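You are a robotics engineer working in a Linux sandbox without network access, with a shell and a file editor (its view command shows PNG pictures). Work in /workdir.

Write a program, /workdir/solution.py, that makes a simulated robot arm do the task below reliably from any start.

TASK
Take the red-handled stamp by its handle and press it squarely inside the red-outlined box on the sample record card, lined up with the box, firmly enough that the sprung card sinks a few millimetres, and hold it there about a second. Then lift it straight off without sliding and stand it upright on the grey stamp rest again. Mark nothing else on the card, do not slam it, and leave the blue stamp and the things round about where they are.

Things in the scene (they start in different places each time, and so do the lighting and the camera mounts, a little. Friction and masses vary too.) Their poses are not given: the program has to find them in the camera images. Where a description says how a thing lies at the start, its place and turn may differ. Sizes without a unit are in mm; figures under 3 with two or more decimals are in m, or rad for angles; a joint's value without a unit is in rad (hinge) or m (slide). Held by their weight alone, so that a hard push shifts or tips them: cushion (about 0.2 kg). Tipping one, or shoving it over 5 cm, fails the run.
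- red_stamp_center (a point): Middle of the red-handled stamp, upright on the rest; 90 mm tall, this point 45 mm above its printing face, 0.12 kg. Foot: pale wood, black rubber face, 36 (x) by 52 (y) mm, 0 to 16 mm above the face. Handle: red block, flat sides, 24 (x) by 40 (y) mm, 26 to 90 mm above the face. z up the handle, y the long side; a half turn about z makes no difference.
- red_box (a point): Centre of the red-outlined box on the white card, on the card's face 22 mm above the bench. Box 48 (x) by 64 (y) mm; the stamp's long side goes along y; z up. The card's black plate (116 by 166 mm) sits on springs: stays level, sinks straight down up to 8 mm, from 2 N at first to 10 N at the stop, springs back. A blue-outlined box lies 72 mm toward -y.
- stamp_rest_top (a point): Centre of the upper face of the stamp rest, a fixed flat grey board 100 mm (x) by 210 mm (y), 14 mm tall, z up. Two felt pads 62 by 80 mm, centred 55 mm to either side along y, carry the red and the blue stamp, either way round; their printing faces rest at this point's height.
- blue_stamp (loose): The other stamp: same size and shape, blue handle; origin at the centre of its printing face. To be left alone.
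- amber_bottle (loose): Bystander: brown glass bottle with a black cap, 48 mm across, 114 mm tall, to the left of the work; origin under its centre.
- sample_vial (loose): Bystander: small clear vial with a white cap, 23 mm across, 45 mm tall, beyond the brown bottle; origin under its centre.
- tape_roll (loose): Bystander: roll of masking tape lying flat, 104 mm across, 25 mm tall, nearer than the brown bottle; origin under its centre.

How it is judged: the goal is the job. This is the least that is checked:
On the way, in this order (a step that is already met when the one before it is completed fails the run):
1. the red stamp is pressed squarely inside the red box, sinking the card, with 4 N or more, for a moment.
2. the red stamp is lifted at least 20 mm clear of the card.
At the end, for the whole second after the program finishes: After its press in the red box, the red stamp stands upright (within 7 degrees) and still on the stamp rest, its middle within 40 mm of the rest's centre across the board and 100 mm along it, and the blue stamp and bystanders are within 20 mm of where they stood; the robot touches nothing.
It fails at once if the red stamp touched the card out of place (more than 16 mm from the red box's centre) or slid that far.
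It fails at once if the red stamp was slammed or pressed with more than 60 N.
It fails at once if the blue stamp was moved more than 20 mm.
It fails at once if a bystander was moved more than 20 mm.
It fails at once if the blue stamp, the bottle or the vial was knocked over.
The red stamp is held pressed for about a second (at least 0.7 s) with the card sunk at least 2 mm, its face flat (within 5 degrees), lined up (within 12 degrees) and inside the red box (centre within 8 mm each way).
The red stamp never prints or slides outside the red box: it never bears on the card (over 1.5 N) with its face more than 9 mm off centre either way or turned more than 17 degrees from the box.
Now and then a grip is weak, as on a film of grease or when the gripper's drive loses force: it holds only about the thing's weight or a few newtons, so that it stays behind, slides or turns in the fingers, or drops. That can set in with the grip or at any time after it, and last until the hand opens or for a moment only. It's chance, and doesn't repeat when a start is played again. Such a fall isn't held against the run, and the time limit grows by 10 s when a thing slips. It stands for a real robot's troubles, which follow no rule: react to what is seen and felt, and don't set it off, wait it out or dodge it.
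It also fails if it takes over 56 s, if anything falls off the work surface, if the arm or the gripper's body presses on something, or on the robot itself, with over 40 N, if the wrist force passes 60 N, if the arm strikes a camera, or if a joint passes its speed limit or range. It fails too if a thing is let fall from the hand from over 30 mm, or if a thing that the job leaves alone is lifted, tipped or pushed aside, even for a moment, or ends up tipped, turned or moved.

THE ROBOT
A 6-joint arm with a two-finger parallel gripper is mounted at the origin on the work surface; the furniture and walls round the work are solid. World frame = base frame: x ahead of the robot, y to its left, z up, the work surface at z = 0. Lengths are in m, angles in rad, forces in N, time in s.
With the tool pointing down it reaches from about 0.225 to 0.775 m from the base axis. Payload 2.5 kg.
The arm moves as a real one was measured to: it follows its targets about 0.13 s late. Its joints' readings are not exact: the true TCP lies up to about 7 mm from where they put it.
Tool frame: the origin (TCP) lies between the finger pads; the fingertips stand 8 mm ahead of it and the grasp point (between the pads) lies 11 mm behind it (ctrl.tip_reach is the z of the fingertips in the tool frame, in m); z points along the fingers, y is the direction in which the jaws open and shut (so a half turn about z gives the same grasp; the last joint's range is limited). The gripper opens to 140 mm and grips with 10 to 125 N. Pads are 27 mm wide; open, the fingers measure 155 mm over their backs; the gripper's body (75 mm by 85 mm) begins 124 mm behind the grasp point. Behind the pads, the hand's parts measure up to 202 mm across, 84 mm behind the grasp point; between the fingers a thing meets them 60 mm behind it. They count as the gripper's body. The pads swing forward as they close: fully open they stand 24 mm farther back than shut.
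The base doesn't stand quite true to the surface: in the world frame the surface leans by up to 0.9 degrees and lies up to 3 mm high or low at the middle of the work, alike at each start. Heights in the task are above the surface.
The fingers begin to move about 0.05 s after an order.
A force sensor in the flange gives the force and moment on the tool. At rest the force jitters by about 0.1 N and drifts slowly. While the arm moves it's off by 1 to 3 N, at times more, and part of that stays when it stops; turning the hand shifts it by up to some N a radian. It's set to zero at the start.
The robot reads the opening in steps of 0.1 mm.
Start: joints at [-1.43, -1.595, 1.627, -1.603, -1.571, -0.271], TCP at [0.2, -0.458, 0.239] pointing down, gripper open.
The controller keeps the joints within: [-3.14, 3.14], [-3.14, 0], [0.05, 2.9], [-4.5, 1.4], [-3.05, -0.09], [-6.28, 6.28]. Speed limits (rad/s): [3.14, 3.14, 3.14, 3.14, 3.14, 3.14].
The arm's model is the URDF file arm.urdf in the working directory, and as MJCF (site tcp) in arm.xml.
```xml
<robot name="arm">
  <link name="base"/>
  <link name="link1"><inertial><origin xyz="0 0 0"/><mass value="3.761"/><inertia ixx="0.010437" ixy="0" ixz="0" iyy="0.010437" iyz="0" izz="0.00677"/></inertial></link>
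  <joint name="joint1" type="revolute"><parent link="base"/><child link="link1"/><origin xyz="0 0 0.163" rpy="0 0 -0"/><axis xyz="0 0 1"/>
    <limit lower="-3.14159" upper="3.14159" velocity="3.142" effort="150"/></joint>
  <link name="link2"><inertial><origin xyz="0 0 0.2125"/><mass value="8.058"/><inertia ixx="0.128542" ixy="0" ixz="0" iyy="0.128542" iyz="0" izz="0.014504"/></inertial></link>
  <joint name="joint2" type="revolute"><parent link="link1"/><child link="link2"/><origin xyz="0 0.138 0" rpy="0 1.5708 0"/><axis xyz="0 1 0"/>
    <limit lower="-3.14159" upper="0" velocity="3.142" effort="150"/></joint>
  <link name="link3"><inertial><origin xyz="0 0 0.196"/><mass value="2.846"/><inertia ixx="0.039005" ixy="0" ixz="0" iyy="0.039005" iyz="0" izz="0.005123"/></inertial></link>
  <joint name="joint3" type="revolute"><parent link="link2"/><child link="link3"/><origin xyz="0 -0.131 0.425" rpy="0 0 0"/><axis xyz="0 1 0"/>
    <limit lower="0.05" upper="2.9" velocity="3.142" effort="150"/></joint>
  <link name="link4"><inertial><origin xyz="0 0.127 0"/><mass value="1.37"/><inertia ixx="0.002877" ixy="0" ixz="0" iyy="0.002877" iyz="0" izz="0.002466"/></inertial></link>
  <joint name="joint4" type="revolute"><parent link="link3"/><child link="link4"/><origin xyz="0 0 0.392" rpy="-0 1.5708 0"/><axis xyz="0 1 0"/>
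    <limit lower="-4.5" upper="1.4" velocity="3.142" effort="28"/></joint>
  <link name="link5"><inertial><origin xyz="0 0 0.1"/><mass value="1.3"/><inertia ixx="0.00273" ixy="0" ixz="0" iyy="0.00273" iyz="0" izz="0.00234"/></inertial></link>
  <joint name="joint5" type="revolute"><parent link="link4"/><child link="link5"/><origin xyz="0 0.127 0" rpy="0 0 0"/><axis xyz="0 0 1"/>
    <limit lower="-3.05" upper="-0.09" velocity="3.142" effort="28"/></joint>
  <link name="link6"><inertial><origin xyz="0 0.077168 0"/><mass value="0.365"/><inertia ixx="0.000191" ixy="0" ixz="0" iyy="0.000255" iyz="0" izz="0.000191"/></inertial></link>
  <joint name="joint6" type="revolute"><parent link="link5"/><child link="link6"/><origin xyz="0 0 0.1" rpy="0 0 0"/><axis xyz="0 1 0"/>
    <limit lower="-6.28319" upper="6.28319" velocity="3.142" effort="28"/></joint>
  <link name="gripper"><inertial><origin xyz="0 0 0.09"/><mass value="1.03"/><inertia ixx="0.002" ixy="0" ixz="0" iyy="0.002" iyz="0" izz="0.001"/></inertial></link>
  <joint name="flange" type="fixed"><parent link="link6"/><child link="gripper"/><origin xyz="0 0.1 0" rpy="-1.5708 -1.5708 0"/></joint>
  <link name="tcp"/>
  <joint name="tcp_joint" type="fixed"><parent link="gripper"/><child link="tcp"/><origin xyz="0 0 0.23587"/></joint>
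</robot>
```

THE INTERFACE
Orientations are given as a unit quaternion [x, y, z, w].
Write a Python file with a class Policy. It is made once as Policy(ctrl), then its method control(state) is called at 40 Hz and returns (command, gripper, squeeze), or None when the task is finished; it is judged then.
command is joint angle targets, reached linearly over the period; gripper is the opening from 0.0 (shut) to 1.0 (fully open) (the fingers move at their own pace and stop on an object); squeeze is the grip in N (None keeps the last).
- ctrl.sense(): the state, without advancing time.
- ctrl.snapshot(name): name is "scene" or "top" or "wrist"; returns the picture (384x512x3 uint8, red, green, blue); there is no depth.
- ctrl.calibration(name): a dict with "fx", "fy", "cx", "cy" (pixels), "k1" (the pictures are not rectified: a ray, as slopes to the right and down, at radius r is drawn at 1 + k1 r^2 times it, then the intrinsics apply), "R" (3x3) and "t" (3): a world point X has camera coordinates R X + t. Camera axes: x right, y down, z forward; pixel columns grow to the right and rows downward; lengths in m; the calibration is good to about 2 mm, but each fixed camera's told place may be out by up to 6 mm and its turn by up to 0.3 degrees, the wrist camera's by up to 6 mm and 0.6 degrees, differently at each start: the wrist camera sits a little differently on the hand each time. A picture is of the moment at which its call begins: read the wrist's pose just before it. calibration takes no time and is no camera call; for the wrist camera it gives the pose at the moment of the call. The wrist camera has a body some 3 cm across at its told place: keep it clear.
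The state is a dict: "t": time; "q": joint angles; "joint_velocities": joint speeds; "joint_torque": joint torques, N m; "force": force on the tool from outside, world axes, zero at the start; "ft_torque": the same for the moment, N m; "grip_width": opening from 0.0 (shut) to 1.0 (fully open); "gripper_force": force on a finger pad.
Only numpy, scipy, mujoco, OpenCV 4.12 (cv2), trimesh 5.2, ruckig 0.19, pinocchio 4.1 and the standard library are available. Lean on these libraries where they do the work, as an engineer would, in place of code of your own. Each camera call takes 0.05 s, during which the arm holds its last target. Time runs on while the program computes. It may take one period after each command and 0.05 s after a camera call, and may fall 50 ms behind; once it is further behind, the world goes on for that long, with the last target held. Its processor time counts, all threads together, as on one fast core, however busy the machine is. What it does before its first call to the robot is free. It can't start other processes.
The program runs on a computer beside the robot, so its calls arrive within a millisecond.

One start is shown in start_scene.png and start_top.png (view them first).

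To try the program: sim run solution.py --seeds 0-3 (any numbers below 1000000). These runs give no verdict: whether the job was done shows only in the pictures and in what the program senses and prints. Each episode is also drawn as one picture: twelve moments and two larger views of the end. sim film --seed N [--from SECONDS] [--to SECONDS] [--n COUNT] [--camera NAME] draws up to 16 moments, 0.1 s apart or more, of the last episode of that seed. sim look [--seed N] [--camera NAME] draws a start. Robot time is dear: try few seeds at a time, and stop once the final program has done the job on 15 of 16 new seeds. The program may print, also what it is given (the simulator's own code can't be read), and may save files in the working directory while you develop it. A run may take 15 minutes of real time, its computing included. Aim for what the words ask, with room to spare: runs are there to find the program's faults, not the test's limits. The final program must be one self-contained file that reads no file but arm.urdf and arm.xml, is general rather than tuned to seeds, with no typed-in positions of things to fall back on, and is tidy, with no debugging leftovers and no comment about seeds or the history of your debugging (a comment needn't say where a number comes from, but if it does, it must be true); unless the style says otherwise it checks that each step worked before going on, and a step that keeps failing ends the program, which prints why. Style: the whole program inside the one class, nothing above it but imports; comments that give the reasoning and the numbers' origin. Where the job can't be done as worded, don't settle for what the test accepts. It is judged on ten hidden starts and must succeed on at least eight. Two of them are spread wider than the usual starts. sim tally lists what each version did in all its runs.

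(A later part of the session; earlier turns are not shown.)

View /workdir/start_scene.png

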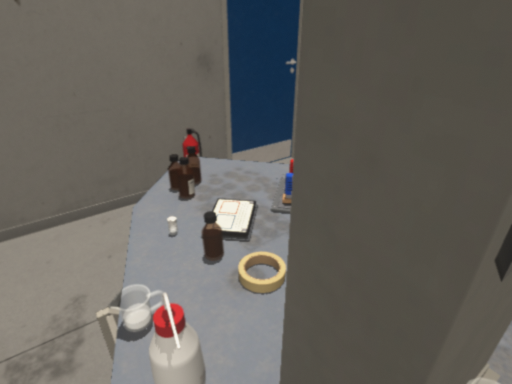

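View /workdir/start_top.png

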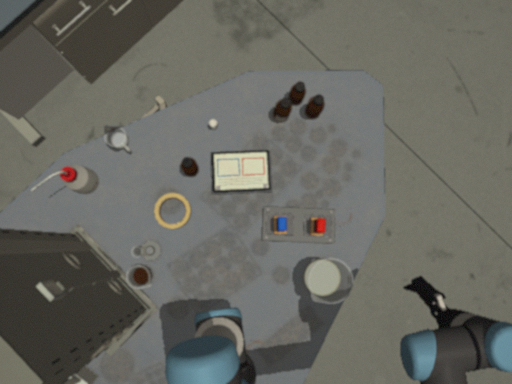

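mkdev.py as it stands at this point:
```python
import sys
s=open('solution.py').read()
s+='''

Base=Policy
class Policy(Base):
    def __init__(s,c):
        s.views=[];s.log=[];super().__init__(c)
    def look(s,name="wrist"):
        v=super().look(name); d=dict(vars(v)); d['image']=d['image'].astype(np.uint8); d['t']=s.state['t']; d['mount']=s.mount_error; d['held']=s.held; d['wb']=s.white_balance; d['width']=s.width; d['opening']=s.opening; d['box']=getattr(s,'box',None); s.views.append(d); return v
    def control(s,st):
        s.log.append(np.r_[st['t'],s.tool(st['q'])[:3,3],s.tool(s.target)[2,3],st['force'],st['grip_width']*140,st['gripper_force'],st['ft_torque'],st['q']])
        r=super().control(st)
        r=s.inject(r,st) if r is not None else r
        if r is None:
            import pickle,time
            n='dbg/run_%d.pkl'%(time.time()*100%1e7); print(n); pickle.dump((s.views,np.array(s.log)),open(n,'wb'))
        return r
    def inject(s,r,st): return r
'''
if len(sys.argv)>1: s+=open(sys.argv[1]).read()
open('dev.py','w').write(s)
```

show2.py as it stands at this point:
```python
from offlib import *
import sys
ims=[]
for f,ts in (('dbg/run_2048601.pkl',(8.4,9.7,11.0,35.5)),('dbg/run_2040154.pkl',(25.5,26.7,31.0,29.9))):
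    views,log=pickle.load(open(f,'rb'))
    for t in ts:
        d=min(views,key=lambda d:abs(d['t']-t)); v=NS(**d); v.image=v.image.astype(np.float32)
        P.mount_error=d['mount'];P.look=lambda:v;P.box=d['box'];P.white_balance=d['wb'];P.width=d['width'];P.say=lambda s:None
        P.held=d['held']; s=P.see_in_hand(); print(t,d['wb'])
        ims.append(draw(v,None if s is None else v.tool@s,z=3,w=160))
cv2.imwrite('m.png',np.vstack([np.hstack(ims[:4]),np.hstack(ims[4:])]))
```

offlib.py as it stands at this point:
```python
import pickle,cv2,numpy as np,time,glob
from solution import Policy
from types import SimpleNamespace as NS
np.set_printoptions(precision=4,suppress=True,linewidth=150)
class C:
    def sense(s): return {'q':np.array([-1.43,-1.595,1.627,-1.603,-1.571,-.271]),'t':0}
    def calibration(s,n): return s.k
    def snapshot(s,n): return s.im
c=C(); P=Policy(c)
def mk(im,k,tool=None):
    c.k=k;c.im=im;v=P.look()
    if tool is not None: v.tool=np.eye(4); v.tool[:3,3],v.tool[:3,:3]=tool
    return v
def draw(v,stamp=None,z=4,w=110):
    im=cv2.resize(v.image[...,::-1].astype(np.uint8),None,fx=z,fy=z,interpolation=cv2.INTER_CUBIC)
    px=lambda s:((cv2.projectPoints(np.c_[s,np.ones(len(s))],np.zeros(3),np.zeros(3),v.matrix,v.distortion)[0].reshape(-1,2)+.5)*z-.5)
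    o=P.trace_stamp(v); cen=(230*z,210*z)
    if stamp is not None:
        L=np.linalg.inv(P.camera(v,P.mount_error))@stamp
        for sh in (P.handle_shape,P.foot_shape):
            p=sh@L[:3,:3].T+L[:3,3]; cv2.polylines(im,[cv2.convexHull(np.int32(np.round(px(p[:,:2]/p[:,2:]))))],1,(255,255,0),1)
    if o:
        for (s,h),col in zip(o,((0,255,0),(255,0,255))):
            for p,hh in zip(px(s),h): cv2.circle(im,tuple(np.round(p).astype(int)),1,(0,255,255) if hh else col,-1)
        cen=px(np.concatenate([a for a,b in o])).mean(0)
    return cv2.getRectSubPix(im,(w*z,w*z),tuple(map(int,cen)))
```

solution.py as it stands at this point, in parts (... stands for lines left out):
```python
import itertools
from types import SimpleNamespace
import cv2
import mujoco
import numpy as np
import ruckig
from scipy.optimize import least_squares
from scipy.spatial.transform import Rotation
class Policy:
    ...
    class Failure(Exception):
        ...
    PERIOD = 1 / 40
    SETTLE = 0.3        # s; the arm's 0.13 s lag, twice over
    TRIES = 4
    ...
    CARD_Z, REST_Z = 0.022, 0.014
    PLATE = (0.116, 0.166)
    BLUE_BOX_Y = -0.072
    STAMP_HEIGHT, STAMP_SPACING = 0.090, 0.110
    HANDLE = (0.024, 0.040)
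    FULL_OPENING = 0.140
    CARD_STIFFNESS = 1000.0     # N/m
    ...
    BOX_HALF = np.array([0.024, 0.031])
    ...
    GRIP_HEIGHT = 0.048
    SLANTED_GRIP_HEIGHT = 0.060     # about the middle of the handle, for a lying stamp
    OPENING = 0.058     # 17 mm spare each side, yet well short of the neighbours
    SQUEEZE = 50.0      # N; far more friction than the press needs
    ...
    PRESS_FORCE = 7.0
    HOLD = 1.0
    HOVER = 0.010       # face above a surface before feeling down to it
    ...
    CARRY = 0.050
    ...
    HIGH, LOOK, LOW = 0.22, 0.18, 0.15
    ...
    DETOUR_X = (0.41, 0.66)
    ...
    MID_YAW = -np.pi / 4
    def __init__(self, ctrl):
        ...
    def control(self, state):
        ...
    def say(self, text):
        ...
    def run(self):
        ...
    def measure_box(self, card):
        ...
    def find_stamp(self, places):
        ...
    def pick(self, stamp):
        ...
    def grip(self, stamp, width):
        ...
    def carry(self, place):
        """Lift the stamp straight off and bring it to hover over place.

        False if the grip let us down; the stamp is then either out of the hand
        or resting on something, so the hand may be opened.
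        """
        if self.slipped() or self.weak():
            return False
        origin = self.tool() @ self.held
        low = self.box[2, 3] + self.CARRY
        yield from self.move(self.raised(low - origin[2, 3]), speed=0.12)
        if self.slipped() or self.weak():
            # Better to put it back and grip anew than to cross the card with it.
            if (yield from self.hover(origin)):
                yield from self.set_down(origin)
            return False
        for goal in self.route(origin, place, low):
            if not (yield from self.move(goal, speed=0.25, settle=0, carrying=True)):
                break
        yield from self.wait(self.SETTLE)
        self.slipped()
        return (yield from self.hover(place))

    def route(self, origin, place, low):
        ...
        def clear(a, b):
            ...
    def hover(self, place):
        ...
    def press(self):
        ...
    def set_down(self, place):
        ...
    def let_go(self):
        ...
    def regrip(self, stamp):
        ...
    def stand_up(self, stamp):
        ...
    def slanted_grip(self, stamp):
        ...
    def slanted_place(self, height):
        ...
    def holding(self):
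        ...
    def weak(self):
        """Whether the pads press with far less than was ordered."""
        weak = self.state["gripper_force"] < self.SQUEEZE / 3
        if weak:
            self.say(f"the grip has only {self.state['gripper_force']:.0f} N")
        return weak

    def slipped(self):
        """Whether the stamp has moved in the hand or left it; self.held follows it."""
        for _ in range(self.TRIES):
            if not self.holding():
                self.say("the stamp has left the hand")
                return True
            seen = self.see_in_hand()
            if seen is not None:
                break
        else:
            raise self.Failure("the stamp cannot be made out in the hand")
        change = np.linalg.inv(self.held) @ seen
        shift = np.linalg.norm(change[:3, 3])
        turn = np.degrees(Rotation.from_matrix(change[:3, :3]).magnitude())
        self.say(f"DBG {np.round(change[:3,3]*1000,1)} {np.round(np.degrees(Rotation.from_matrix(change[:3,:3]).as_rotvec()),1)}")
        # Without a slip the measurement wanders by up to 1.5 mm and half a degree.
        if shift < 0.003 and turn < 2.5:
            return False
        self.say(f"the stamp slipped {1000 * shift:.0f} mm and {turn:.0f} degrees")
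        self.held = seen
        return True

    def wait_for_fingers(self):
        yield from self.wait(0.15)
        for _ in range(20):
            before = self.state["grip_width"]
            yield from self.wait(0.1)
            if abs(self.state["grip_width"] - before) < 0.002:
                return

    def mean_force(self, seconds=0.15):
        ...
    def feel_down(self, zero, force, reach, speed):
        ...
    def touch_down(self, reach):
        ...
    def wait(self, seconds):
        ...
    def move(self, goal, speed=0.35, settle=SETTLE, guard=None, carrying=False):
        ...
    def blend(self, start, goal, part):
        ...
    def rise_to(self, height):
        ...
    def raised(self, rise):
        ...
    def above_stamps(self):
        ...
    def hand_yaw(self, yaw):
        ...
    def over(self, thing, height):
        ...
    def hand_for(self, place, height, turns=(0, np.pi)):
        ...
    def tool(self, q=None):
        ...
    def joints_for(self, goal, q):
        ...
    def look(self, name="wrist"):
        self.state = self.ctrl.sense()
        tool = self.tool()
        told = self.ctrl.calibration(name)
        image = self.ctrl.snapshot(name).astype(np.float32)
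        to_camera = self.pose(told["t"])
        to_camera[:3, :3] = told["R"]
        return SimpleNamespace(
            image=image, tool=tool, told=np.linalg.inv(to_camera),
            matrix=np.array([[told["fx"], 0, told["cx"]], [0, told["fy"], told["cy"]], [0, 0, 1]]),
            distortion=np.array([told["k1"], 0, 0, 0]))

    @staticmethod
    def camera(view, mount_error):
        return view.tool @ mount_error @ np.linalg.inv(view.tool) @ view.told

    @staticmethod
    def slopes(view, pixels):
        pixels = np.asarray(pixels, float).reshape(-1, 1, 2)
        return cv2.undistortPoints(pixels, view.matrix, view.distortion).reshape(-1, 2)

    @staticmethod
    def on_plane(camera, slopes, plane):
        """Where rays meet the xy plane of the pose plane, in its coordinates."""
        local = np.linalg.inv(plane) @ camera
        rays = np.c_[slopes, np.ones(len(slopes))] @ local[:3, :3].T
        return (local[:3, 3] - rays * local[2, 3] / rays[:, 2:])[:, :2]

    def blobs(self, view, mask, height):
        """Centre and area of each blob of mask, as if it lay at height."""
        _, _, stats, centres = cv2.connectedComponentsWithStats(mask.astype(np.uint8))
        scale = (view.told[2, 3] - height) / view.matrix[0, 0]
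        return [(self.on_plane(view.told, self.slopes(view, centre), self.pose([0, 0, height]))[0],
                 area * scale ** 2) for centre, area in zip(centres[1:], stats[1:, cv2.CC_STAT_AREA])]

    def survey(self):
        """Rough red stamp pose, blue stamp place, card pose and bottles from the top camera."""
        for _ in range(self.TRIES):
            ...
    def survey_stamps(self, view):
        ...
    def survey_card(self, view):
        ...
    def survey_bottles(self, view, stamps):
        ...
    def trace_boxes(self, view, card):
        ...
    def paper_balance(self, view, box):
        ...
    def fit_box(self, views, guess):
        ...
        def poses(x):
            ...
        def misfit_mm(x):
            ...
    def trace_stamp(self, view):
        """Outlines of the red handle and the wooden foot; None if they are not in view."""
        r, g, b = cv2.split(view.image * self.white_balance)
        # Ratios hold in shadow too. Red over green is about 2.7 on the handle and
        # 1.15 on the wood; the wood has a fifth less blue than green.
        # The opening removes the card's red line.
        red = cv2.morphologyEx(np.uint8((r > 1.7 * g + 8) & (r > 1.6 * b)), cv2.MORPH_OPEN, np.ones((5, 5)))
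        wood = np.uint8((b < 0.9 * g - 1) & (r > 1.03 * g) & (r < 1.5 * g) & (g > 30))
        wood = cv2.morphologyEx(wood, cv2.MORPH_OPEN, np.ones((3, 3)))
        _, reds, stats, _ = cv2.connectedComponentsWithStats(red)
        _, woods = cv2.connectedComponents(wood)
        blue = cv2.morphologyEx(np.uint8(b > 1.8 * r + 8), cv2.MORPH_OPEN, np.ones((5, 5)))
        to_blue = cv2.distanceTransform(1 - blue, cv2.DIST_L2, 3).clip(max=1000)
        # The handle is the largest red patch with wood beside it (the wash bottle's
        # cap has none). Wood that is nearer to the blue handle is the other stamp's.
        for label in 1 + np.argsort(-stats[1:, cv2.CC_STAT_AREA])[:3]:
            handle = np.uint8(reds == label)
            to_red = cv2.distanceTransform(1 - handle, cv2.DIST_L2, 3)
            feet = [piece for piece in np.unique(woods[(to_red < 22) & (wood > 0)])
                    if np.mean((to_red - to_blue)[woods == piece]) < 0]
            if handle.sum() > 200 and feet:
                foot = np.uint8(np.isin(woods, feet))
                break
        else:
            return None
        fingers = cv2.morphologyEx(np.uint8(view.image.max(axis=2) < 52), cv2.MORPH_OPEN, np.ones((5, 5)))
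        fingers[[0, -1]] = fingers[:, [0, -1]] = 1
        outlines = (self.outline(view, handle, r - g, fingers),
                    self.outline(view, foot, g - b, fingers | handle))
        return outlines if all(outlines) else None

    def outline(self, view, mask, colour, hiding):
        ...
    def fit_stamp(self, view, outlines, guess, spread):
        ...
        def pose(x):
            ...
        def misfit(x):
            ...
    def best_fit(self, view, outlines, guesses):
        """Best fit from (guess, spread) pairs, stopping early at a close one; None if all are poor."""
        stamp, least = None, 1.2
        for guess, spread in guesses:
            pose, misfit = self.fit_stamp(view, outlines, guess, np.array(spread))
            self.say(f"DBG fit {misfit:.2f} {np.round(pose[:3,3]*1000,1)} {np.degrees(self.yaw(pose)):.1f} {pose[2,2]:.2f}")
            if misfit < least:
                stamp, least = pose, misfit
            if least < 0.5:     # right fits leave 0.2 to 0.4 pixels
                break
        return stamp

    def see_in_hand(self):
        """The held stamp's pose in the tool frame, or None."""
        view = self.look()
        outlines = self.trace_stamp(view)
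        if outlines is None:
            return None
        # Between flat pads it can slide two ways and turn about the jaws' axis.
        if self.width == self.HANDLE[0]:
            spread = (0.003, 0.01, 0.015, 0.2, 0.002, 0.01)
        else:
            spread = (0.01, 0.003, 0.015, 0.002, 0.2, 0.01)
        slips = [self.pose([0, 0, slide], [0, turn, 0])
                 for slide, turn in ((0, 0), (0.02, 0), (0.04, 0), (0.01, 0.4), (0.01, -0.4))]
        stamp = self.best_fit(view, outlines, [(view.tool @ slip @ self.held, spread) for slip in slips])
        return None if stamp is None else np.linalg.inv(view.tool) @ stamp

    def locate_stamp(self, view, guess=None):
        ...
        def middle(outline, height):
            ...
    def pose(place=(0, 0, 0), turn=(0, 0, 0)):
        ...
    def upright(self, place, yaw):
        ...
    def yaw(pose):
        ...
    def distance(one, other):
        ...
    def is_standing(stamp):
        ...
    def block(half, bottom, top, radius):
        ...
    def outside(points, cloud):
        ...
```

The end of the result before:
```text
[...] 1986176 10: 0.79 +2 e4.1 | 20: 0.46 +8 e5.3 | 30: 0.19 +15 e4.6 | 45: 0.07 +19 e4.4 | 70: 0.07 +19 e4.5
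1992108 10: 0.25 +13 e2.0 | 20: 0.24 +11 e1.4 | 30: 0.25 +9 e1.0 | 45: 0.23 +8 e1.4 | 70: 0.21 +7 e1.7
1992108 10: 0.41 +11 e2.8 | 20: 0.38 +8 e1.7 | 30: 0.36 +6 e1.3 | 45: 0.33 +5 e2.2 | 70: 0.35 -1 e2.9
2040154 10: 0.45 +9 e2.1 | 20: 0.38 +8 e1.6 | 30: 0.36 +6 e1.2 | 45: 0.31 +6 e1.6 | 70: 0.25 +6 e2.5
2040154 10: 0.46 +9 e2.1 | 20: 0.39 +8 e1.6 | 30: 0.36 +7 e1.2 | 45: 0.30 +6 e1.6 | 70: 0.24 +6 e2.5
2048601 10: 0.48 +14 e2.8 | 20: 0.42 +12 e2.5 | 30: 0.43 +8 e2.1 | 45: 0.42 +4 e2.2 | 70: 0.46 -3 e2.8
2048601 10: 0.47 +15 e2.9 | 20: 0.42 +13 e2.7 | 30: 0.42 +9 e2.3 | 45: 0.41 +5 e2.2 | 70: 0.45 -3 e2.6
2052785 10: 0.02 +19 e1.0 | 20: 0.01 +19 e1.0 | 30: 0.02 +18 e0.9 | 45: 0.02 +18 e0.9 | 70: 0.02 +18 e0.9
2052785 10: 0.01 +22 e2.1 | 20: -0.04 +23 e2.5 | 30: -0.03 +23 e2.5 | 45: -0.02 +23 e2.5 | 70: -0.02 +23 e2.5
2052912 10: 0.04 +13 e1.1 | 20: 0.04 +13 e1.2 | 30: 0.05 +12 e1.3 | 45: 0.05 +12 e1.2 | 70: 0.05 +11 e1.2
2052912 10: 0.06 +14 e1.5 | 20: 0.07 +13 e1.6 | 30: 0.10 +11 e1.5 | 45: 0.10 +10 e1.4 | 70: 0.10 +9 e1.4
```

```bash
cd /workdir; python3 - <<'E'
s=open('solution.py').read()
def rep(a,b):
    global s
    assert s.count(a)==1,a; s=s.replace(a,b)
rep('''        to_camera = self.pose(told["t"])
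''','''        if name == "wrist":
            image = self.without_glare(image)
        to_camera = self.pose(told["t"])
''')
rep('''    @staticmethod
    def camera(view''','''    @staticmethod
    def without_glare(image):
        """Take out the lens's veil, which tints the fingers and greys the shadows.

        Measured on the fingers, the veil is the picture blurred by some 30 pixels,
        at up to 45 % strength. The black fingers (level 12 without it) are always
        in view, so the darkest places next to bright ones give the strength.
        """
        small = cv2.resize(image, None, fx=1 / 4, fy=1 / 4, interpolation=cv2.INTER_AREA)
        veil = cv2.GaussianBlur(small, (0, 0), 30 / 4)
        lit = veil > 0.5 * np.median(veil)
        strength = np.float32(np.clip(np.percentile((small[lit] - 12) / veil[lit], 1), 0, 0.6))
        veil = cv2.resize(veil, image.shape[1::-1])
        return np.maximum(image - strength * veil, 0) / (1 - strength)

    @staticmethod
    def camera(view''')
rep("(0.003, 0.01, 0.015, 0.2, 0.002, 0.01)","(0.003, 0.01, 0.015, 0.2, 1e-4, 1e-4)")
rep("(0.01, 0.003, 0.015, 0.002, 0.2, 0.01)","(0.01, 0.003, 0.015, 1e-4, 0.2, 1e-4)")
open('solution.py','w').write(s)
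s=open('mkdev.py').read()
s=s.replace("        v=super().look(name); d=dict(vars(v)); d['image']=d['image'].astype(np.uint8);","        v=super().look(name); d=dict(vars(v)); d['image']=(s.raw if name=='wrist' else d['image']).astype(np.uint8);")
s=s.replace("    def inject(s,r,st): return r","    def without_glare(s,im): s.raw=im; return Base.without_glare(im)\n    def inject(s,r,st): return r")
open('mkdev.py','w').write(s)
s=open('show2.py').read().replace("v.image=v.image.astype(np.float32)","v.image=P.without_glare(v.image.astype(np.float32))")
open('show2.py','w').write(s)
s=open('show.py').read().replace("v.image=v.image.astype(np.float32)","v.image=P.without_glare(v.image.astype(np.float32))")
open('show.py','w').write(s)
s=open('offlib.py').read().replace("v.image[...,::-1].astype(np.uint8)","v.image[...,::-1].clip(0,255).astype(np.uint8)").replace("v=P.look()","v=P.look('top')")
open('offlib.py','w').write(s)
E
cat > replay.py <<'E'
from offlib import *
import os
from scipy.spatial.transform import Rotation as Ro
bf=P.fit_stamp; ms=[]
def fs(*a):
    r=bf(*a); ms.append(r[1]); return r
P.fit_stamp=fs; P.say=lambda s:None
for f in sorted(glob.glob('dbg/run_*'),key=os.path.getmtime)[1:]:
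    views,log=pickle.load(open(f,'rb')); V=[]
    for d in views:
        v=NS(**d); v.image=v.image.astype(np.float32); V.append(v)
        if len(V)>1: v.image=P.without_glare(v.image)
    P.mount_error=np.eye(4); card=P.survey_card(V[0]); b=[P.trace_boxes(v,card) for v in V[1:3]][1]
    P.white_balance=P.paper_balance(V[2],b); P.box=P.fit_box(V[1:3],b)
    print(f[-11:-4],'box change',(P.box-V[3].box)[:3,3]*1e3,P.white_balance); H=[];Fr=[]
    for v in V[3:]:
        P.look=lambda:v; P.width=v.width; ms.clear()
        if v.held is not None and v.opening==0:
            if len(H)==0 or v.held[2,2]>-.9 or P.held[2,2]>-.9: P.held=v.held
            s=P.see_in_hand(); H.append('None' if s is None else '%.1f,%.1f,%.1f°(%.2f)'%(s[0,3]*1e3,s[2,3]*1e3,np.degrees(s[0,2]),min(ms)))
        else:
            s=P.locate_stamp(v); Fr.append('None' if s is None else 'z%.1f(%.2f)'%(s[2,3]*1e3,min(ms)))
    print('   held',*H); print('   free',*Fr)
E
python3 replay.py; python3 show2.py >/dev/null
```

View /workdir/m.png

```text
1973348 box change [0. 0. 0.] [0.9941 0.9844 1.0222]
   held 0.7,43.1,0.8°(0.37) 0.7,43.1,0.7°(0.37) 0.7,43.1,0.8°(0.35) 0.6,43.9,0.6°(0.37) 0.6,43.9,0.6°(0.37) 0.6,43.6,0.6°(0.37) 0.7,43.6,0.6°(0.37) 0.7,43.8,0.6°(0.37) 0.7,43.0,0.9°(0.35) 0.7,43.0,0.8°(0.36)
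   free z13.0(0.30) z12.2(0.37) z12.5(0.39)
1973394 box change [-0.0306 -0.0109 -0.0338] [0.9936 0.9764 1.0316]
   held 0.0,46.7,0.5°(0.30) 0.0,46.7,0.5°(0.30) 0.1,46.6,0.5°(0.29) 0.0,47.0,0.5°(0.28) 0.0,47.1,0.4°(0.34) -0.1,46.5,0.7°(0.28) -0.1,46.6,0.7°(0.27) 0.0,47.1,0.4°(0.28) 0.1,46.6,0.4°(0.28) 0.1,46.6,0.5°(0.28)
   free z17.9(0.29) z17.8(0.36) z17.5(0.39)
1973598 box change [-0.0004 -0.0064  0.0078] [1.0135 0.9954 0.9914]
   held 0.6,44.7,0.6°(0.29) 0.5,44.6,0.7°(0.29) 0.6,44.8,0.6°(0.30) 0.5,45.0,0.6°(0.29) 0.4,45.2,0.6°(0.31) 0.4,44.9,0.7°(0.28) 0.4,44.9,0.7°(0.28) 0.5,45.1,0.6°(0.29) 0.5,44.7,0.7°(0.30) 0.5,44.7,0.6°(0.29)
   free z8.0(0.31) z8.9(0.28) z9.2(0.33)
1973837 box change [0. 0. 0.] [0.9952 0.9817 1.024 ]
   held 0.5,44.1,0.9°(0.30) 0.5,44.1,0.9°(0.29) 0.5,44.3,0.7°(0.28) 0.4,44.2,0.9°(0.34) 0.4,44.2,0.9°(0.35) 0.4,43.7,1.1°(0.35) 0.4,43.6,1.1°(0.35) 0.4,44.0,1.0°(0.35) 0.4,44.3,0.8°(0.29) 0.4,44.1,0.9°(0.30)
   free z9.5(0.28) z10.2(0.35) z9.9(0.41)
1985215 box change [0. 0. 0.] [0.9941 0.9844 1.0222]
   held 0.3,45.0,0.8°(0.35) 0.2,45.0,0.8°(0.35) 0.2,45.0,0.8°(0.34) 0.1,47.4,0.3°(0.36) 0.1,47.4,0.3°(0.36) -0.1,73.2,-0.2°(0.27) -0.1,73.0,-0.1°(0.28) 0.0,47.7,0.3°(0.36) 0.0,47.8,0.3°(0.36) 0.1,47.5,0.3°(0.34) -0.0,47.8,0.4°(0.39) -0.0,47.7,0.4°(0.39) -0.0,47.7,0.4°(0.38) -0.0,47.8,0.4°(0.39) -0.0,47.9,0.4°(0.38) -0.0,47.5,0.5°(0.36) -0.0,47.4,0.5°(0.36)
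   free z13.0(0.30) z12.6(0.36) z24.7(0.40) z22.9(0.44) z23.2(0.44) z23.1(0.45) z12.8(0.36)
1986176 box change [-0.0306 -0.0109 -0.0338] [0.9936 0.9764 1.0316]
   held -0.3,48.4,0.4°(0.28) -0.3,48.4,0.4°(0.28) -0.3,48.3,0.4°(0.28) 27.0,59.5,-41.5°(0.32) 26.7,60.2,-40.8°(0.26) -0.3,48.3,0.4°(0.28) -0.3,48.3,0.4°(0.28) -0.3,48.2,0.4°(0.29) -0.3,48.9,0.4°(0.27) -0.3,48.9,0.3°(0.32) -0.4,48.4,0.6°(0.29) -0.4,48.3,0.6°(0.28) -0.3,48.9,0.3°(0.27) -0.2,48.2,0.4°(0.29) -0.3,48.3,0.4°(0.29)
   free z17.9(0.29) z17.9(0.34) z36.5(0.24) z36.3(0.20) z34.9(0.31) z16.2(0.40) z17.7(0.40) z17.8(0.38)
1992108 box change [-0.0004 -0.0064  0.0078] [1.0135 0.9954 0.9914]
   held 0.4,45.4,0.6°(0.29) 0.5,45.4,0.6°(0.29) 0.4,45.6,0.6°(0.30) 0.3,45.9,0.7°(0.28) 0.3,46.0,0.7°(0.29) 0.4,37.1,0.8°(0.32) 0.3,47.0,0.2°(0.31) 0.3,46.9,0.2°(0.31) 0.2,46.9,0.3°(0.30) 0.2,47.0,0.2°(0.30) 0.2,47.1,0.2°(0.32) 0.2,46.9,0.3°(0.30) 0.2,46.8,0.3°(0.30) 0.3,47.0,0.2°(0.32) 0.3,46.8,0.2°(0.30) 0.4,46.6,0.2°(0.30)
   free z8.0(0.31) z8.2(0.39) z17.0(0.33) z17.1(0.32) z8.7(0.33)
2040154 box change [0.008  0.0136 0.0209] [0.9993 0.977  1.0248]
   held 0.1,45.8,0.6°(0.27) 0.1,46.0,0.5°(0.28) 0.1,45.8,0.6°(0.29) 0.1,45.9,0.5°(0.29) 0.1,46.1,0.5°(0.30) 0.1,45.9,0.5°(0.28) 0.1,46.0,0.6°(0.27) 0.1,46.0,0.6°(0.27) 0.0,46.3,0.6°(0.27) 0.1,46.4,0.5°(0.27) 0.1,46.4,0.5°(0.29) 0.1,46.3,0.5°(0.28) 0.2,45.9,0.6°(0.29) 0.1,46.0,0.6°(0.30) 0.1,46.3,0.5°(0.28) 0.1,46.3,0.5°(0.29) 0.1,46.3,0.5°(0.29) 0.1,46.3,0.5°(0.29) 0.0,46.2,0.6°(0.27) 0.0,46.2,0.5°(0.27) 0.0,46.1,0.6°(0.26)
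   free z13.5(0.35) z13.8(0.34) z13.3(0.34) z13.7(0.36) z13.5(0.33) z13.9(0.36) z13.9(0.26)
2048601 box change [-0.0139 -0.0101  0.036 ] [0.9529 0.9869 1.067 ]
   held -0.3,48.5,0.0°(0.48) -0.3,48.9,-0.1°(0.32) -0.5,50.2,-0.3°(0.32) -0.4,49.3,-0.2°(0.42) -0.3,49.0,-0.1°(0.42) -0.4,48.8,-0.1°(0.44) -0.4,49.0,-0.1°(0.44) -0.6,50.1,-0.3°(0.32) -0.4,49.3,-0.2°(0.42) -0.4,49.0,-0.1°(0.42) -0.4,49.2,-0.1°(0.51) -0.4,48.8,-0.0°(0.51) -0.6,50.1,-0.3°(0.32) -0.3,48.6,-0.0°(0.38) -0.4,49.0,-0.1°(0.39) -0.4,49.1,-0.2°(0.50) -0.4,48.7,-0.1°(0.54) -0.6,50.1,-0.3°(0.31) -0.4,48.7,-0.1°(0.44) -0.4,48.5,-0.0°(0.50) -0.4,49.0,-0.1°(0.50)
   free z17.0(0.22) z16.7(0.28) z16.5(0.33) z16.4(0.30) z16.2(0.31) z16.4(0.29) z16.7(0.30) z16.4(0.30) z16.4(0.30) z16.5(0.30)
2052785 box change [ 0.0039  0.0001 -0.0359] [0.977  0.9881 1.0369]
   held -0.0,45.8,0.9°(0.38) -0.0,45.8,1.0°(0.38) 0.0,46.0,0.9°(0.38) -0.1,46.9,0.8°(0.41) -0.1,46.9,0.8°(0.40) -0.1,46.7,0.8°(0.43) -0.1,46.7,0.8°(0.42) -0.1,46.9,0.8°(0.41) 0.0,46.1,0.9°(0.37) -0.0,46.0,0.9°(0.37)
   free z11.1(0.35) z10.9(0.47) z10.8(0.46)
2052912 box change [0. 0. 0.] [0.9951 0.9915 1.0137]
   held -0.2,45.3,0.8°(0.34) -0.2,45.4,0.7°(0.34) -0.3,45.4,0.8°(0.34) -0.3,45.5,0.8°(0.36) -0.3,45.3,0.9°(0.36) -0.3,45.0,0.9°(0.36) -0.3,45.1,0.9°(0.36) -0.3,45.7,0.8°(0.36) -0.3,45.4,0.8°(0.34) -0.2,45.4,0.8°(0.33)
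   free z14.1(0.30) z13.5(0.37) z14.2(0.23)
```

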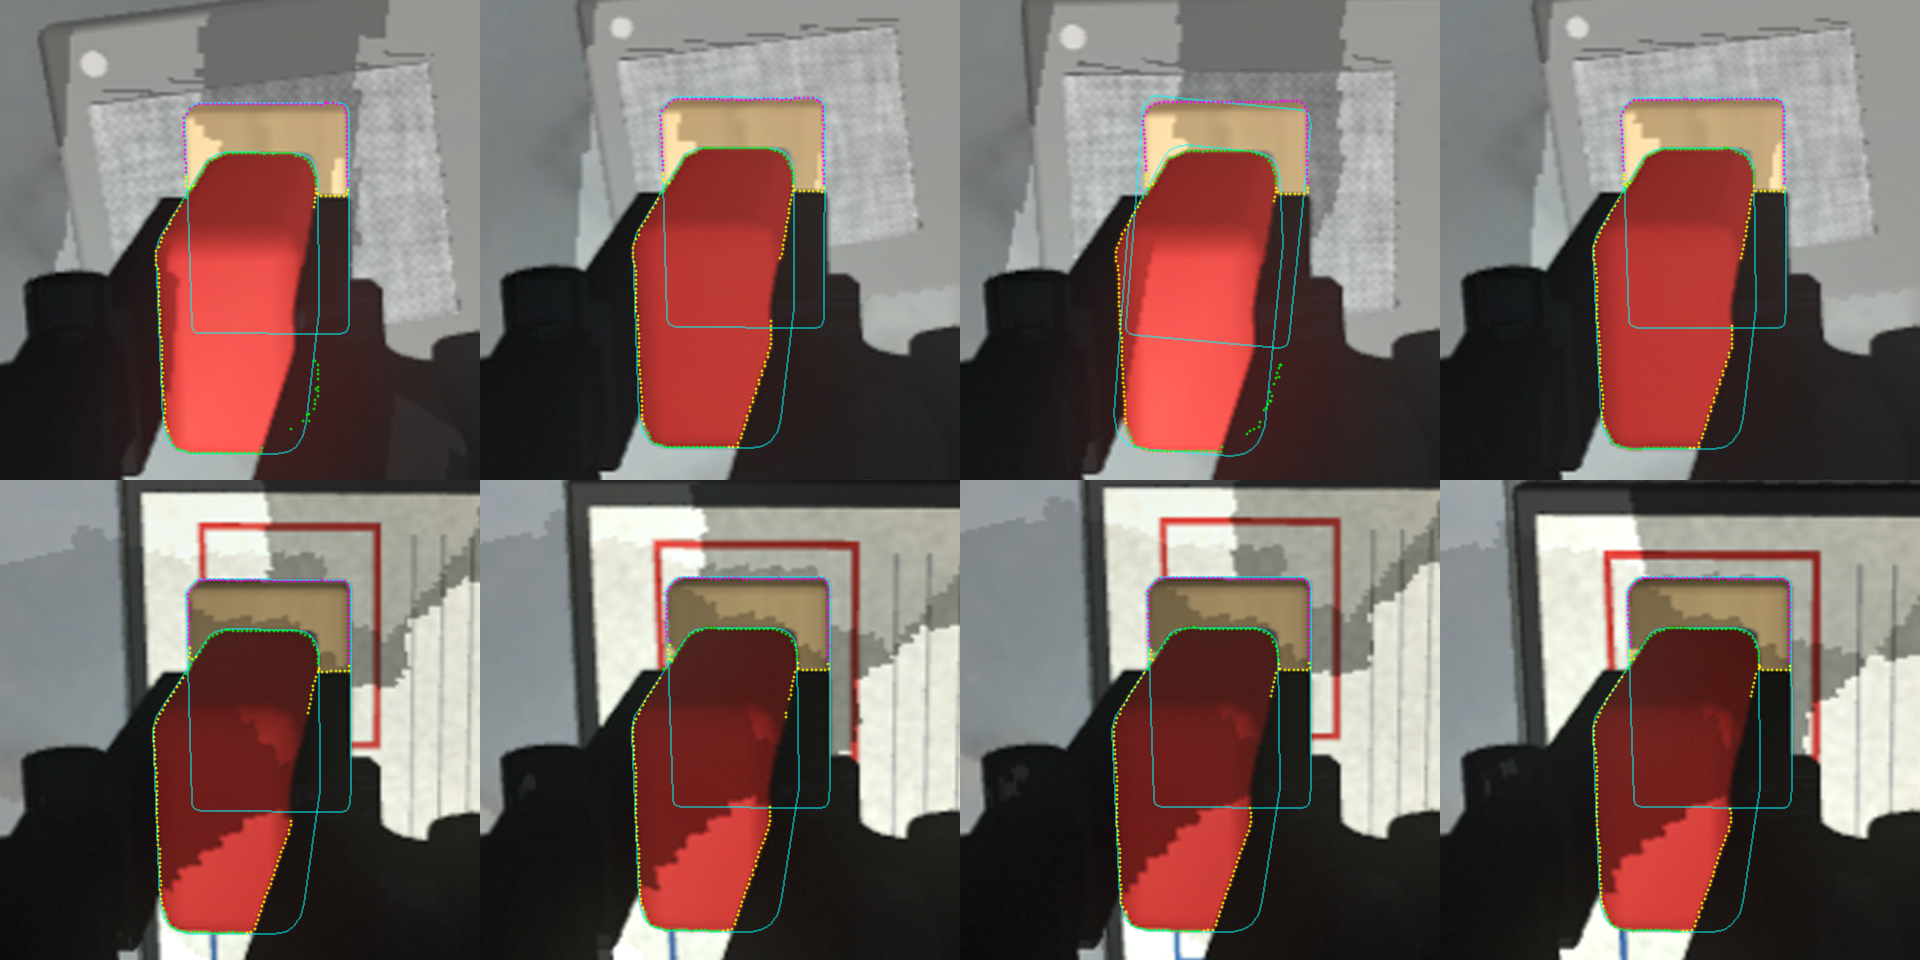

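```bash
cd /workdir; python3 - <<'E'
import re
s=open('solution.py').read()
def rep(a,b,n=1):
    global s
    assert s.count(a)==n,(a,s.count(a)); s=s.replace(a,b)
def between(a,b,new):
    global s
    i=s.index(a); j=s.index(b,i); s=s[:i]+new+s[j:]
rep("0.2, 1e-4, 1e-4)\n","0.2, 0.002, 0.001)\n"); rep("1e-4, 0.2, 1e-4)","0.002, 0.2, 0.001)")
between("        # The opening removes the card's red line.","        wood = np.uint8",'''        # What glare is left beside the handle is under a fifth as red as the handle
        # itself. The opening removes the card's red line.
        red = (r > 1.7 * g + 8) & (r > 1.6 * b) & (r - g > 0.2 * cv2.dilate(r - g, np.ones((31, 31))))
        red = cv2.morphologyEx(np.uint8(red), cv2.MORPH_OPEN, np.ones((5, 5)))
''')
between("    def slipped(self):","    def wait_for_fingers",'''    def slip(self):
        """How far the stamp has moved in the hand (infinite if gone); self.held follows it."""
        for _ in range(self.TRIES):
            if not self.holding():
                self.say("the stamp has left the hand")
                return np.inf
            seen = self.see_in_hand()
            if seen is not None:
                break
        else:
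            raise self.Failure("the stamp cannot be made out in the hand")
        change = np.linalg.inv(self.held) @ seen
        shift = np.linalg.norm(change[:3, 3])
        turn = Rotation.from_matrix(change[:3, :3]).magnitude()
        slip = max(shift, turn * self.STAMP_HEIGHT)
        if slip < 0.003:    # without a slip the measurement wanders by up to 2 mm
            return 0.0
        self.say(f"the stamp slipped {1000 * shift:.0f} mm and {np.degrees(turn):.0f} degrees")
        self.held = seen
        return slip

    def needs_new_grip(self):
        # A few mm of slip can be allowed for when aiming.
        return self.slip() > 0.007 or self.weak()

''')
rep("if self.slipped() or self.weak():","if self.needs_new_grip():",2)
s=s.replace("self.slipped()","self.slip()")
rep("        yield from self.wait(self.SETTLE)\n        self.slip()\n","        yield from self.wait(self.SETTLE)\n        self.slip()     # brings self.held up to date\n")
rep("                self.slip()\n","                self.slip()     # brings self.held up to date\n")
s=re.sub(r'^ *self\.say\(f"DBG.*\n','',s,flags=re.M)
rep("right fits leave 0.2 to 0.4 pixels","right fits leave 0.2 to 0.5 pixels")
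open('solution.py','w').write(s)
E
python3 replay.py | grep -A2 -E "2048601|2040154|1973348|1986176"; grep -c DBG solution.py; sed -n 1,400p solution.py
```

```text
1973348 box change [0. 0. 0.] [0.9941 0.9844 1.0222]
   held 0.6,44.5,0.3°(0.31) 0.6,44.6,0.3°(0.30) 0.5,44.5,0.4°(0.29) 0.5,45.8,0.0°(0.28) 0.5,45.8,0.0°(0.27) 0.5,45.5,0.1°(0.28) 0.5,45.5,0.1°(0.27) 0.5,45.8,0.0°(0.28) 0.5,44.4,0.5°(0.29) 0.6,44.5,0.4°(0.29)
   free z13.0(0.30) z12.2(0.37) z12.5(0.39)
--
1986176 box change [-0.0306 -0.0109 -0.0338] [0.9936 0.9764 1.0316]
   held -0.3,47.9,0.5°(0.27) -0.3,47.9,0.5°(0.27) -0.2,47.8,0.6°(0.27) 26.9,59.2,-41.3°(0.29) 26.7,60.1,-40.8°(0.25) -0.2,47.7,0.6°(0.27) -0.2,47.7,0.6°(0.27) -0.2,47.6,0.6°(0.27) -0.3,48.7,0.4°(0.27) -0.2,48.3,0.5°(0.31) -0.4,48.5,0.6°(0.28) -0.4,48.4,0.6°(0.28) -0.2,48.7,0.4°(0.27) -0.2,47.6,0.6°(0.27) -0.2,47.6,0.6°(0.26)
   free z17.9(0.29) z17.9(0.34) z36.5(0.24) z36.3(0.20) z34.9(0.31) z16.2(0.40) z17.7(0.40) z17.8(0.38)
--
2040154 box change [0.008  0.0136 0.0209] [0.9993 0.977  1.0248]
   held 0.0,46.3,0.5°(0.26) 0.1,46.3,0.4°(0.27) 0.0,46.4,0.4°(0.27) 0.1,46.4,0.4°(0.28) 0.1,46.6,0.3°(0.27) 0.1,46.6,0.3°(0.27) 0.0,46.4,0.4°(0.25) 0.0,46.4,0.4°(0.25) -0.0,46.7,0.4°(0.27) -0.0,47.3,0.2°(0.24) -0.0,47.4,0.2°(0.25) 0.0,47.1,0.3°(0.25) 0.1,46.9,0.3°(0.25) 0.0,47.1,0.3°(0.26) 0.0,47.2,0.2°(0.25) 0.0,47.2,0.3°(0.25) -0.0,47.3,0.2°(0.25) 0.0,47.2,0.3°(0.26) -0.0,46.6,0.5°(0.26) 0.0,46.6,0.4°(0.26) 0.0,46.4,0.5°(0.25)
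   free z13.5(0.35) z13.7(0.37) z13.3(0.34) z13.7(0.36) z13.5(0.33) z13.8(0.40) z13.7(0.34)
2048601 box change [-0.0139 -0.0101  0.036 ] [0.9529 0.9869 1.067 ]
   held -0.2,47.6,0.3°(0.24) -0.3,49.0,-0.1°(0.27) -0.4,49.3,-0.1°(0.30) -0.4,49.6,-0.2°(0.30) -0.2,47.6,0.3°(0.25) -0.4,48.7,-0.0°(0.27) -0.3,47.7,0.2°(0.26) -0.5,49.2,-0.0°(0.30) -0.3,48.1,0.1°(0.24) -0.3,48.2,0.1°(0.33) -0.3,47.4,0.3°(0.31) -0.3,47.8,0.2°(0.30) -0.5,49.2,-0.0°(0.29) -0.4,48.9,-0.1°(0.26) -0.3,48.2,0.1°(0.33) -0.5,49.6,-0.3°(0.35) -0.5,49.5,-0.2°(0.37) -0.5,49.3,-0.1°(0.29) -0.4,49.0,-0.1°(0.27) -0.4,48.9,-0.1°(0.28) -0.5,49.7,-0.3°(0.28)
   free z17.0(0.22) z16.7(0.28) z16.5(0.33) z16.4(0.30) z16.2(0.31) z16.4(0.29) z16.7(0.30) z16.4(0.30) z16.4(0.30) z16.5(0.30)
0
import itertools
from types import SimpleNamespace

import cv2
import mujoco
import numpy as np
import ruckig
from scipy.optimize import least_squares
from scipy.spatial.transform import Rotation


class Policy:
    """Press the red stamp in the card's red box and stand it back on its rest.

    The top camera only says roughly where to look. Everything that needs
    millimetres (box, stamp, stamp in the hand) is measured with the wrist
    camera from close by, so the joints' reading errors cancel. Heights are
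    finished by touch. The job is a generator: each yield is one period.

    Poses are 4x4 matrices. The stamp's frame is at the centre of its printing
    face, z up the handle, y along the long side.
    """

    class Failure(Exception):
        """A step kept failing; the message says which."""

    PERIOD = 1 / 40
    SETTLE = 0.3        # s; the arm's 0.13 s lag, twice over
    TRIES = 4

    # Sizes from the task text (m).
    CARD_Z, REST_Z = 0.022, 0.014
    PLATE = (0.116, 0.166)
    BLUE_BOX_Y = -0.072
    STAMP_HEIGHT, STAMP_SPACING = 0.090, 0.110
    HANDLE = (0.024, 0.040)
    FULL_OPENING = 0.140
    CARD_STIFFNESS = 1000.0     # N/m
    # Half sizes of a box, to the middle of its line, measured in wrist pictures.
    BOX_HALF = np.array([0.024, 0.031])

    # TCP above the printing face: the fingertips end 24 mm above the foot and
    # the handle's top stays 29 mm short of the palm.
    GRIP_HEIGHT = 0.048
    SLANTED_GRIP_HEIGHT = 0.060     # about the middle of the handle, for a lying stamp
    OPENING = 0.058     # 17 mm spare each side, yet well short of the neighbours
    SQUEEZE = 50.0      # N; far more friction than the press needs
    # The card gives 2 N + 1 N/mm: 7 N sinks it 5 mm, which leaves 3 N for the
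    # sensor's error both to the 4 N asked for and to the stop at 10 N.
    PRESS_FORCE = 7.0
    HOLD = 1.0
    HOVER = 0.010       # face above a surface before feeling down to it
    # Face above the card when travelling. The pads cover the handle's top 50 mm,
    # so a sliding stamp cannot be dragged over the card.
    CARRY = 0.050
    # TCP heights for looking. The tallest thing near the work is the beaker,
    # whose rim triangulates at 0.135; the stamps' tops are at 0.104.
    HIGH, LOOK, LOW = 0.22, 0.18, 0.15
    # Limits on x for a detour: 80 mm beyond the beaker, which is too clear to
    # detect (its rim triangulates at x < 0.33), and well inside the arm's reach.
    DETOUR_X = (0.41, 0.66)
    # Hand yaws are kept within a quarter turn of this one, which lies between
    # the start's and straight ahead, so the last joint never winds up.
    MID_YAW = -np.pi / 4

    def __init__(self, ctrl):
        self.model = mujoco.MjModel.from_xml_path("arm.xml")
        self.data = mujoco.MjData(self.model)
        # The edges' radii (5 and 2 mm) were fitted to wrist pictures; the wood of
        # the foot is taken to begin above 3 mm of rubber.
        self.handle_shape = self.block((0.012, 0.020), 0.026, 0.090, 0.005)
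        self.foot_shape = self.block((0.018, 0.026), 0.003, 0.016, 0.002)
        self.ctrl = ctrl
        self.state = ctrl.sense()
        self.target = np.array(self.state["q"])
        self.opening = self.FULL_OPENING
        self.mount_error = np.eye(4)    # of the wrist camera, in the tool frame
        self.white_balance = np.ones(3, np.float32)
        self.blue = self.bottles = self.box = self.home = None
        self.held = None                # the stamp's pose in the tool frame
        self.width = self.HANDLE[0]     # of the handle, between the jaws
        self.job = self.run()

    def control(self, state):
        self.state = state
        try:
            next(self.job)
        except StopIteration:
            return None
        except self.Failure as why:
            self.say(f"giving up: {why}")
            return None
        return self.target, self.opening / self.FULL_OPENING, self.SQUEEZE

    def say(self, text):
        print(f"{self.state['t']:5.1f} s  {text}")

    # ------------------------------------------------------------------ the job

    def run(self):
        stamp, self.blue, card, self.bottles = self.survey()
        self.box = yield from self.measure_box(card)
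        yield from self.pick((yield from self.find_stamp([stamp])))
        self.home = self.tool() @ self.held

        for _ in range(self.TRIES):
            if (yield from self.carry(self.box)) and (yield from self.press()):
                break
            yield from self.regrip((yield from self.let_go()))
        else:
            raise self.Failure("the stamp could not be pressed in the box")

        for _ in range(self.TRIES):
            if (yield from self.carry(self.home)):
                yield from self.set_down(self.home)
            stamp = yield from self.let_go()
            if not self.is_standing(stamp):
                stamp = yield from self.stand_up(stamp)
            # The felt pad leaves a stamp some 15 mm of play.
            if self.distance(stamp, self.home) < 0.015:
                self.say("done: pressed, and the stamp stands on its rest")
                return
            yield from self.pick(stamp)
        raise self.Failure("the stamp could not be stood on its rest")

    def measure_box(self, card):
        """Find the red box and the wrist camera's mounting error together.

        Between two views a quarter turn apart the mounting error turns with
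        the hand while the card does not, which tells the two apart.
        """
        self.opening = self.OPENING
        yaw = self.yaw(card)
        views = []
        for turn, height in ((0, self.HIGH), (np.pi / 2, self.LOOK)):
            # The hand stands 45 mm back so that the fingers hide neither box.
            hand = self.upright([*card[:2, 3], height], self.hand_yaw(yaw + turn))
            yield from self.move(hand @ self.pose([-0.045, 0, 0]) @ self.pose(turn=[np.pi, 0, 0]))
            for _ in range(self.TRIES):
                view = self.look()
                box = self.trace_boxes(view, card)
                if box is not None:
                    break
                yield from self.move(self.raised(0.02))
            else:
                raise self.Failure("the card's boxes are not to be seen")
            views.append(view)
        self.white_balance = self.paper_balance(view, box)
        return self.fit_box(views, box)

    def find_stamp(self, places):
        """Look down on each place in turn until the red stamp is seen."""
        for place in places:
            yield from self.rise_to(self.LOOK)
            yield from self.move(self.over(place, self.LOOK))
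            stamp = self.locate_stamp(self.look())
            if stamp is not None:
                return stamp
        raise self.Failure("the red stamp is not to be seen")

    def pick(self, stamp):
        """Close the hand on the standing stamp's handle."""
        for _ in range(self.TRIES):
            above = max(stamp[2, 3] + self.STAMP_HEIGHT + 0.025, self.above_stamps())
            yield from self.move(self.over(stamp, above))
            closer = self.locate_stamp(self.look(), stamp)
            if closer is not None:
                stamp = closer
                yield from self.move(self.over(stamp, above), settle=0)
                grip = self.over(stamp, stamp[2, 3] + self.GRIP_HEIGHT)
                if ((yield from self.move(grip, speed=0.12, guard=10.0))
                        and (yield from self.grip(stamp, self.HANDLE[0]))):
                    return
            self.say("no grip on the handle, looking again")
            stamp = yield from self.stand_up((yield from self.let_go()))
        raise self.Failure("the handle could not be gripped")

    def grip(self, stamp, width):
        """Shut the hand and note how the stamp sits in it; False if it is not there."""
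        self.opening, self.width = 0.0, width
        yield from self.wait_for_fingers()
        self.held = np.linalg.inv(self.tool()) @ stamp
        seen = self.see_in_hand() if self.holding() and not self.weak() else None
        if seen is not None:
            self.held = seen
        return seen is not None

    def carry(self, place):
        """Lift the stamp straight off and bring it to hover over place.

        False if the grip let us down; the stamp is then either out of the hand
        or resting on something, so the hand may be opened.
        """
        if self.needs_new_grip():
            return False
        origin = self.tool() @ self.held
        low = self.box[2, 3] + self.CARRY
        yield from self.move(self.raised(low - origin[2, 3]), speed=0.12)
        if self.needs_new_grip():
            # Better to put it back and grip anew than to cross the card with it.
            if (yield from self.hover(origin)):
                yield from self.set_down(origin)
            return False
        for goal in self.route(origin, place, low):
            if not (yield from self.move(goal, speed=0.25, settle=0, carrying=True)):
                break
        yield from self.wait(self.SETTLE)
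        self.slip()     # brings self.held up to date
        return (yield from self.hover(place))

    def route(self, origin, place, low):
        """Hand poses from origin to place: straight, else round the blue stamp, else over all.

        Kept low and beside the blue stamp, a stamp that falls does little harm.
        """
        def clear(a, b):
            # The red foot's half diagonal is 32 mm, the blue handle's 23 mm.
            things = np.vstack([self.blue, self.bottles])
            along = np.clip((things - a) @ (b - a) / max((b - a) @ (b - a), 1e-9), 0, 1)
            gaps = np.linalg.norm(a + along[:, None] * (b - a) - things, axis=1)
            return gaps[0] > 0.072 and gaps.min() > 0.06

        start, end = origin[:2, 3], place[:2, 3]
        arrival = self.hand_for(place, low)
        if clear(start, end):
            return [arrival]
        aside = (end - start)[::-1] * [-1, 1] / np.linalg.norm(end - start)
        for via in (self.blue + 0.11 * aside, self.blue - 0.11 * aside):
            if self.DETOUR_X[0] < via[0] < self.DETOUR_X[1] and clear(start, via) and clear(via, end):
                halfway = self.blend(self.tool(self.target), arrival, 0.5)
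                halfway[:2, 3] = via
                return [halfway, arrival]
        high = self.above_stamps() + 0.01    # the bottle is 10 mm taller still
        return [self.raised(high - low), self.hand_for(place, high), arrival]

    def hover(self, place):
        """Hold the face just above place, aiming anew if the stamp shifts; False if it is lost."""
        for _ in range(self.TRIES):
            if not self.holding():
                break
            goal = self.hand_for(place, place[2, 3] + self.HOVER)
            yield from self.move(goal, speed=0.08, guard=6.0, carrying=True)
            if not self.slip():
                break
        return self.holding()

    def press(self):
        """Sink the card to the wanted force and hold; False if the grip gave way first."""
        zero = yield from self.mean_force()
        gap = (self.tool() @ self.held)[2, 3] - self.box[2, 3]
        # The arm's lag carries it 1.5 mm, so 1.5 N, past the order to stop. With
        # no such force by the card's stop (8 mm, plus 5 for error) the stamp is sliding.
        yield from self.feel_down(zero, self.PRESS_FORCE - 1.5, gap + 0.013, speed=0.012)
        yield from self.wait(0.2)
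        for _ in range(self.TRIES):
            force = (yield from self.mean_force()) - zero
            if abs(force - self.PRESS_FORCE) < 1.0:
                break
            if self.slip():
                return False
            step = np.clip((force - self.PRESS_FORCE) / self.CARD_STIFFNESS, -0.002, 0.002)
            yield from self.move(self.raised(step), speed=0.02, settle=0.2)
        least = np.inf
        for _ in range(5):
            least = min(least, (yield from self.mean_force(self.HOLD / 5)) - zero)
        seen = self.see_in_hand()
        if seen is None:
            return False
        face = np.linalg.inv(self.box) @ self.tool() @ seen
        x, y = 1000 * face[:2, 3]
        tilt = np.degrees(np.arccos(min(face[2, 2], 1)))
        self.say(f"held {least:.1f} N or more, off centre by {x:.1f} and {y:.1f} mm, "
                 f"tilted {tilt:.1f} degrees")
        # The foot has 6 mm of room each way in the box.
        return least > self.PRESS_FORCE - 2 and max(abs(x), abs(y)) < 5 and tilt < 4

    def set_down(self, place):
        """Lower the hovering stamp until it rests on place."""
        gap = (self.tool() @ self.held)[2, 3] - place[2, 3]
        yield from self.move(self.raised(min(0.004 - gap, 0)), speed=0.04, guard=4.0)
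        yield from self.touch_down(0.012)

    def let_go(self):
        """Open, back away, and return the stamp's pose as it was left."""
        self.opening = self.OPENING
        yield from self.wait_for_fingers()
        # Back out along the fingers, until their tips are 20 mm past the handle's top.
        yield from self.move(self.tool(self.target) @ self.pose([0, 0, -0.075]), speed=0.2)
        stamp = self.locate_stamp(self.look())
        if stamp is not None:
            return stamp
        here = self.tool()
        # Two views a quarter turn apart, as the fingers hide part of each.
        places = [self.upright(here[:3, 3], self.yaw(here) + turn) for turn in (0, np.pi / 2)]
        return (yield from self.find_stamp(places + [self.box, self.home]))

    def regrip(self, stamp):
        yield from self.pick((yield from self.stand_up(stamp)))

    def stand_up(self, stamp):
        """If the stamp has toppled, stand it on its rest. Return its standing pose.

        The hand takes the handle leaning 45 degrees one way and sets the stamp
        down leaning 45 degrees the other way, so it never comes near the bench.
        """
        for _ in range(self.TRIES):
            if self.is_standing(stamp):
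                return stamp
            self.say("the stamp has toppled, standing it up")
            grip, width = self.slanted_grip(stamp)
            self.opening = width + 0.024
            yield from self.rise_to(self.LOW)
            yield from self.move(self.pose([0, 0, self.LOW - grip[2, 3]]) @ grip)
            closer = self.locate_stamp(self.look(), stamp)
            if closer is not None:
                stamp = closer
                grip, width = self.slanted_grip(stamp)
            yield from self.move(self.pose([0, 0, 0.06]) @ grip, settle=0)
            yield from self.move(self.pose([0, 0, 0.012]) @ grip, speed=0.08, guard=6.0)
            # The pads' corners come within a few mm of the bench, so feel for it.
            if (yield from self.touch_down(0.012)):
                yield from self.move(self.raised(0.004))
            if (yield from self.grip(stamp, width)):
                # High enough for the foot to swing down clear of the blue stamp.
                height = self.above_stamps()
                yield from self.rise_to(height + self.SLANTED_GRIP_HEIGHT)
                place = self.slanted_place(height)
                yield from self.move(self.hand_for(place, height, turns=[0]), carrying=True)
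                self.slip()     # brings self.held up to date
                yield from self.move(self.hand_for(place, place[2, 3] + self.HOVER, turns=[0]),
                                     speed=0.15, guard=8.0, carrying=True)
                if self.holding():
                    yield from self.set_down(place)
            stamp = yield from self.let_go()
        raise self.Failure("the toppled stamp could not be stood up")

    def slanted_grip(self, stamp):
        """Hand pose and jaw width for a lying stamp; the camera is on the upper side."""
        across = np.argmin(np.abs(stamp[2, :2]))        # the handle's level axis
        jaws, axis = stamp[:3, across], stamp[:3, 2]
        jaws = jaws * np.sign(np.cross(axis, jaws)[2])
        up = np.cross(axis, jaws)
        fingers = -(axis + up) / np.sqrt(2)
        # The TCP stays 5 mm above the handle's axis, the pads' corners reaching 15 mm lower.
        grip = self.pose(stamp[:3, 3] + self.SLANTED_GRIP_HEIGHT * axis + 0.005 * up)
        grip[:3, :3] = np.c_[np.cross(jaws, fingers), jaws, fingers]
        if grip[2, 0] < 0:
            grip[:3, :2] *= -1
        # Below the blue stamp's top, the leaning hand fills about this much of the bench.
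        to_blue = self.blue - grip[:2, 3]
        if -0.03 < to_blue @ axis[:2] < 0.14 and abs(to_blue @ jaws[:2]) < 0.08:
            raise self.Failure("the toppled stamp cannot be reached without hitting the blue one")
        return grip, self.HANDLE[across]

    def slanted_place(self, height):
        """Home, turned so that the leaning hand lies across the rest, clear of the blue stamp."""
        along = self.blue - self.home[:2, 3]
        places = [self.upright(self.home[:3, 3], self.yaw(self.home) + k * np.pi / 2) for k in range(4)]
        options = []
        for place in places:
            hand = self.hand_for(place, height, turns=[0])
            wrist = hand[:2, 3] - 0.336 * hand[:2, 2]   # 0.336: TCP to joint 5 in the URDF
            if abs(hand[:2, 2] @ along) < 0.5 * np.linalg.norm(along):
                # 0.55 is about the middle of the wrist's reach.
                options.append((abs(np.linalg.norm(wrist) - 0.55), place))
        return min(options, key=lambda option: option[0])[1]

    # ------------------------------------------------------------ hand and touch

    def holding(self):
        # Pinched at the tips the pads lean in by some mm; empty, they shut.
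        return self.state["grip_width"] * self.FULL_OPENING > self.width / 2

    def weak(self):
        """Whether the pads press with far less than was ordered."""
        weak = self.state["gripper_force"] < self.SQUEEZE / 3
        if weak:
            self.say(f"the grip has only {self.state['gripper_force']:.0f} N")
        return weak

    def slip(self):
        """How far the stamp has moved in the hand (infinite if gone); self.held follows it."""
        for _ in range(self.TRIES):
            if not self.holding():
                self.say("the stamp has left the hand")
                return np.inf
            seen = self.see_in_hand()
            if seen is not None:
                break
        else:
            raise self.Failure("the stamp cannot be made out in the hand")
        change = np.linalg.inv(self.held) @ seen
        shift = np.linalg.norm(change[:3, 3])
        turn = Rotation.from_matrix(change[:3, :3]).magnitude()
        slip = max(shift, turn * self.STAMP_HEIGHT)
        if slip < 0.003:    # without a slip the measurement wanders by up to 2 mm
            return 0.0
        self.say(f"the stamp slipped {1000 * shift:.0f} mm and {np.degrees(turn):.0f} degrees")
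        self.held = seen
        return slip
```

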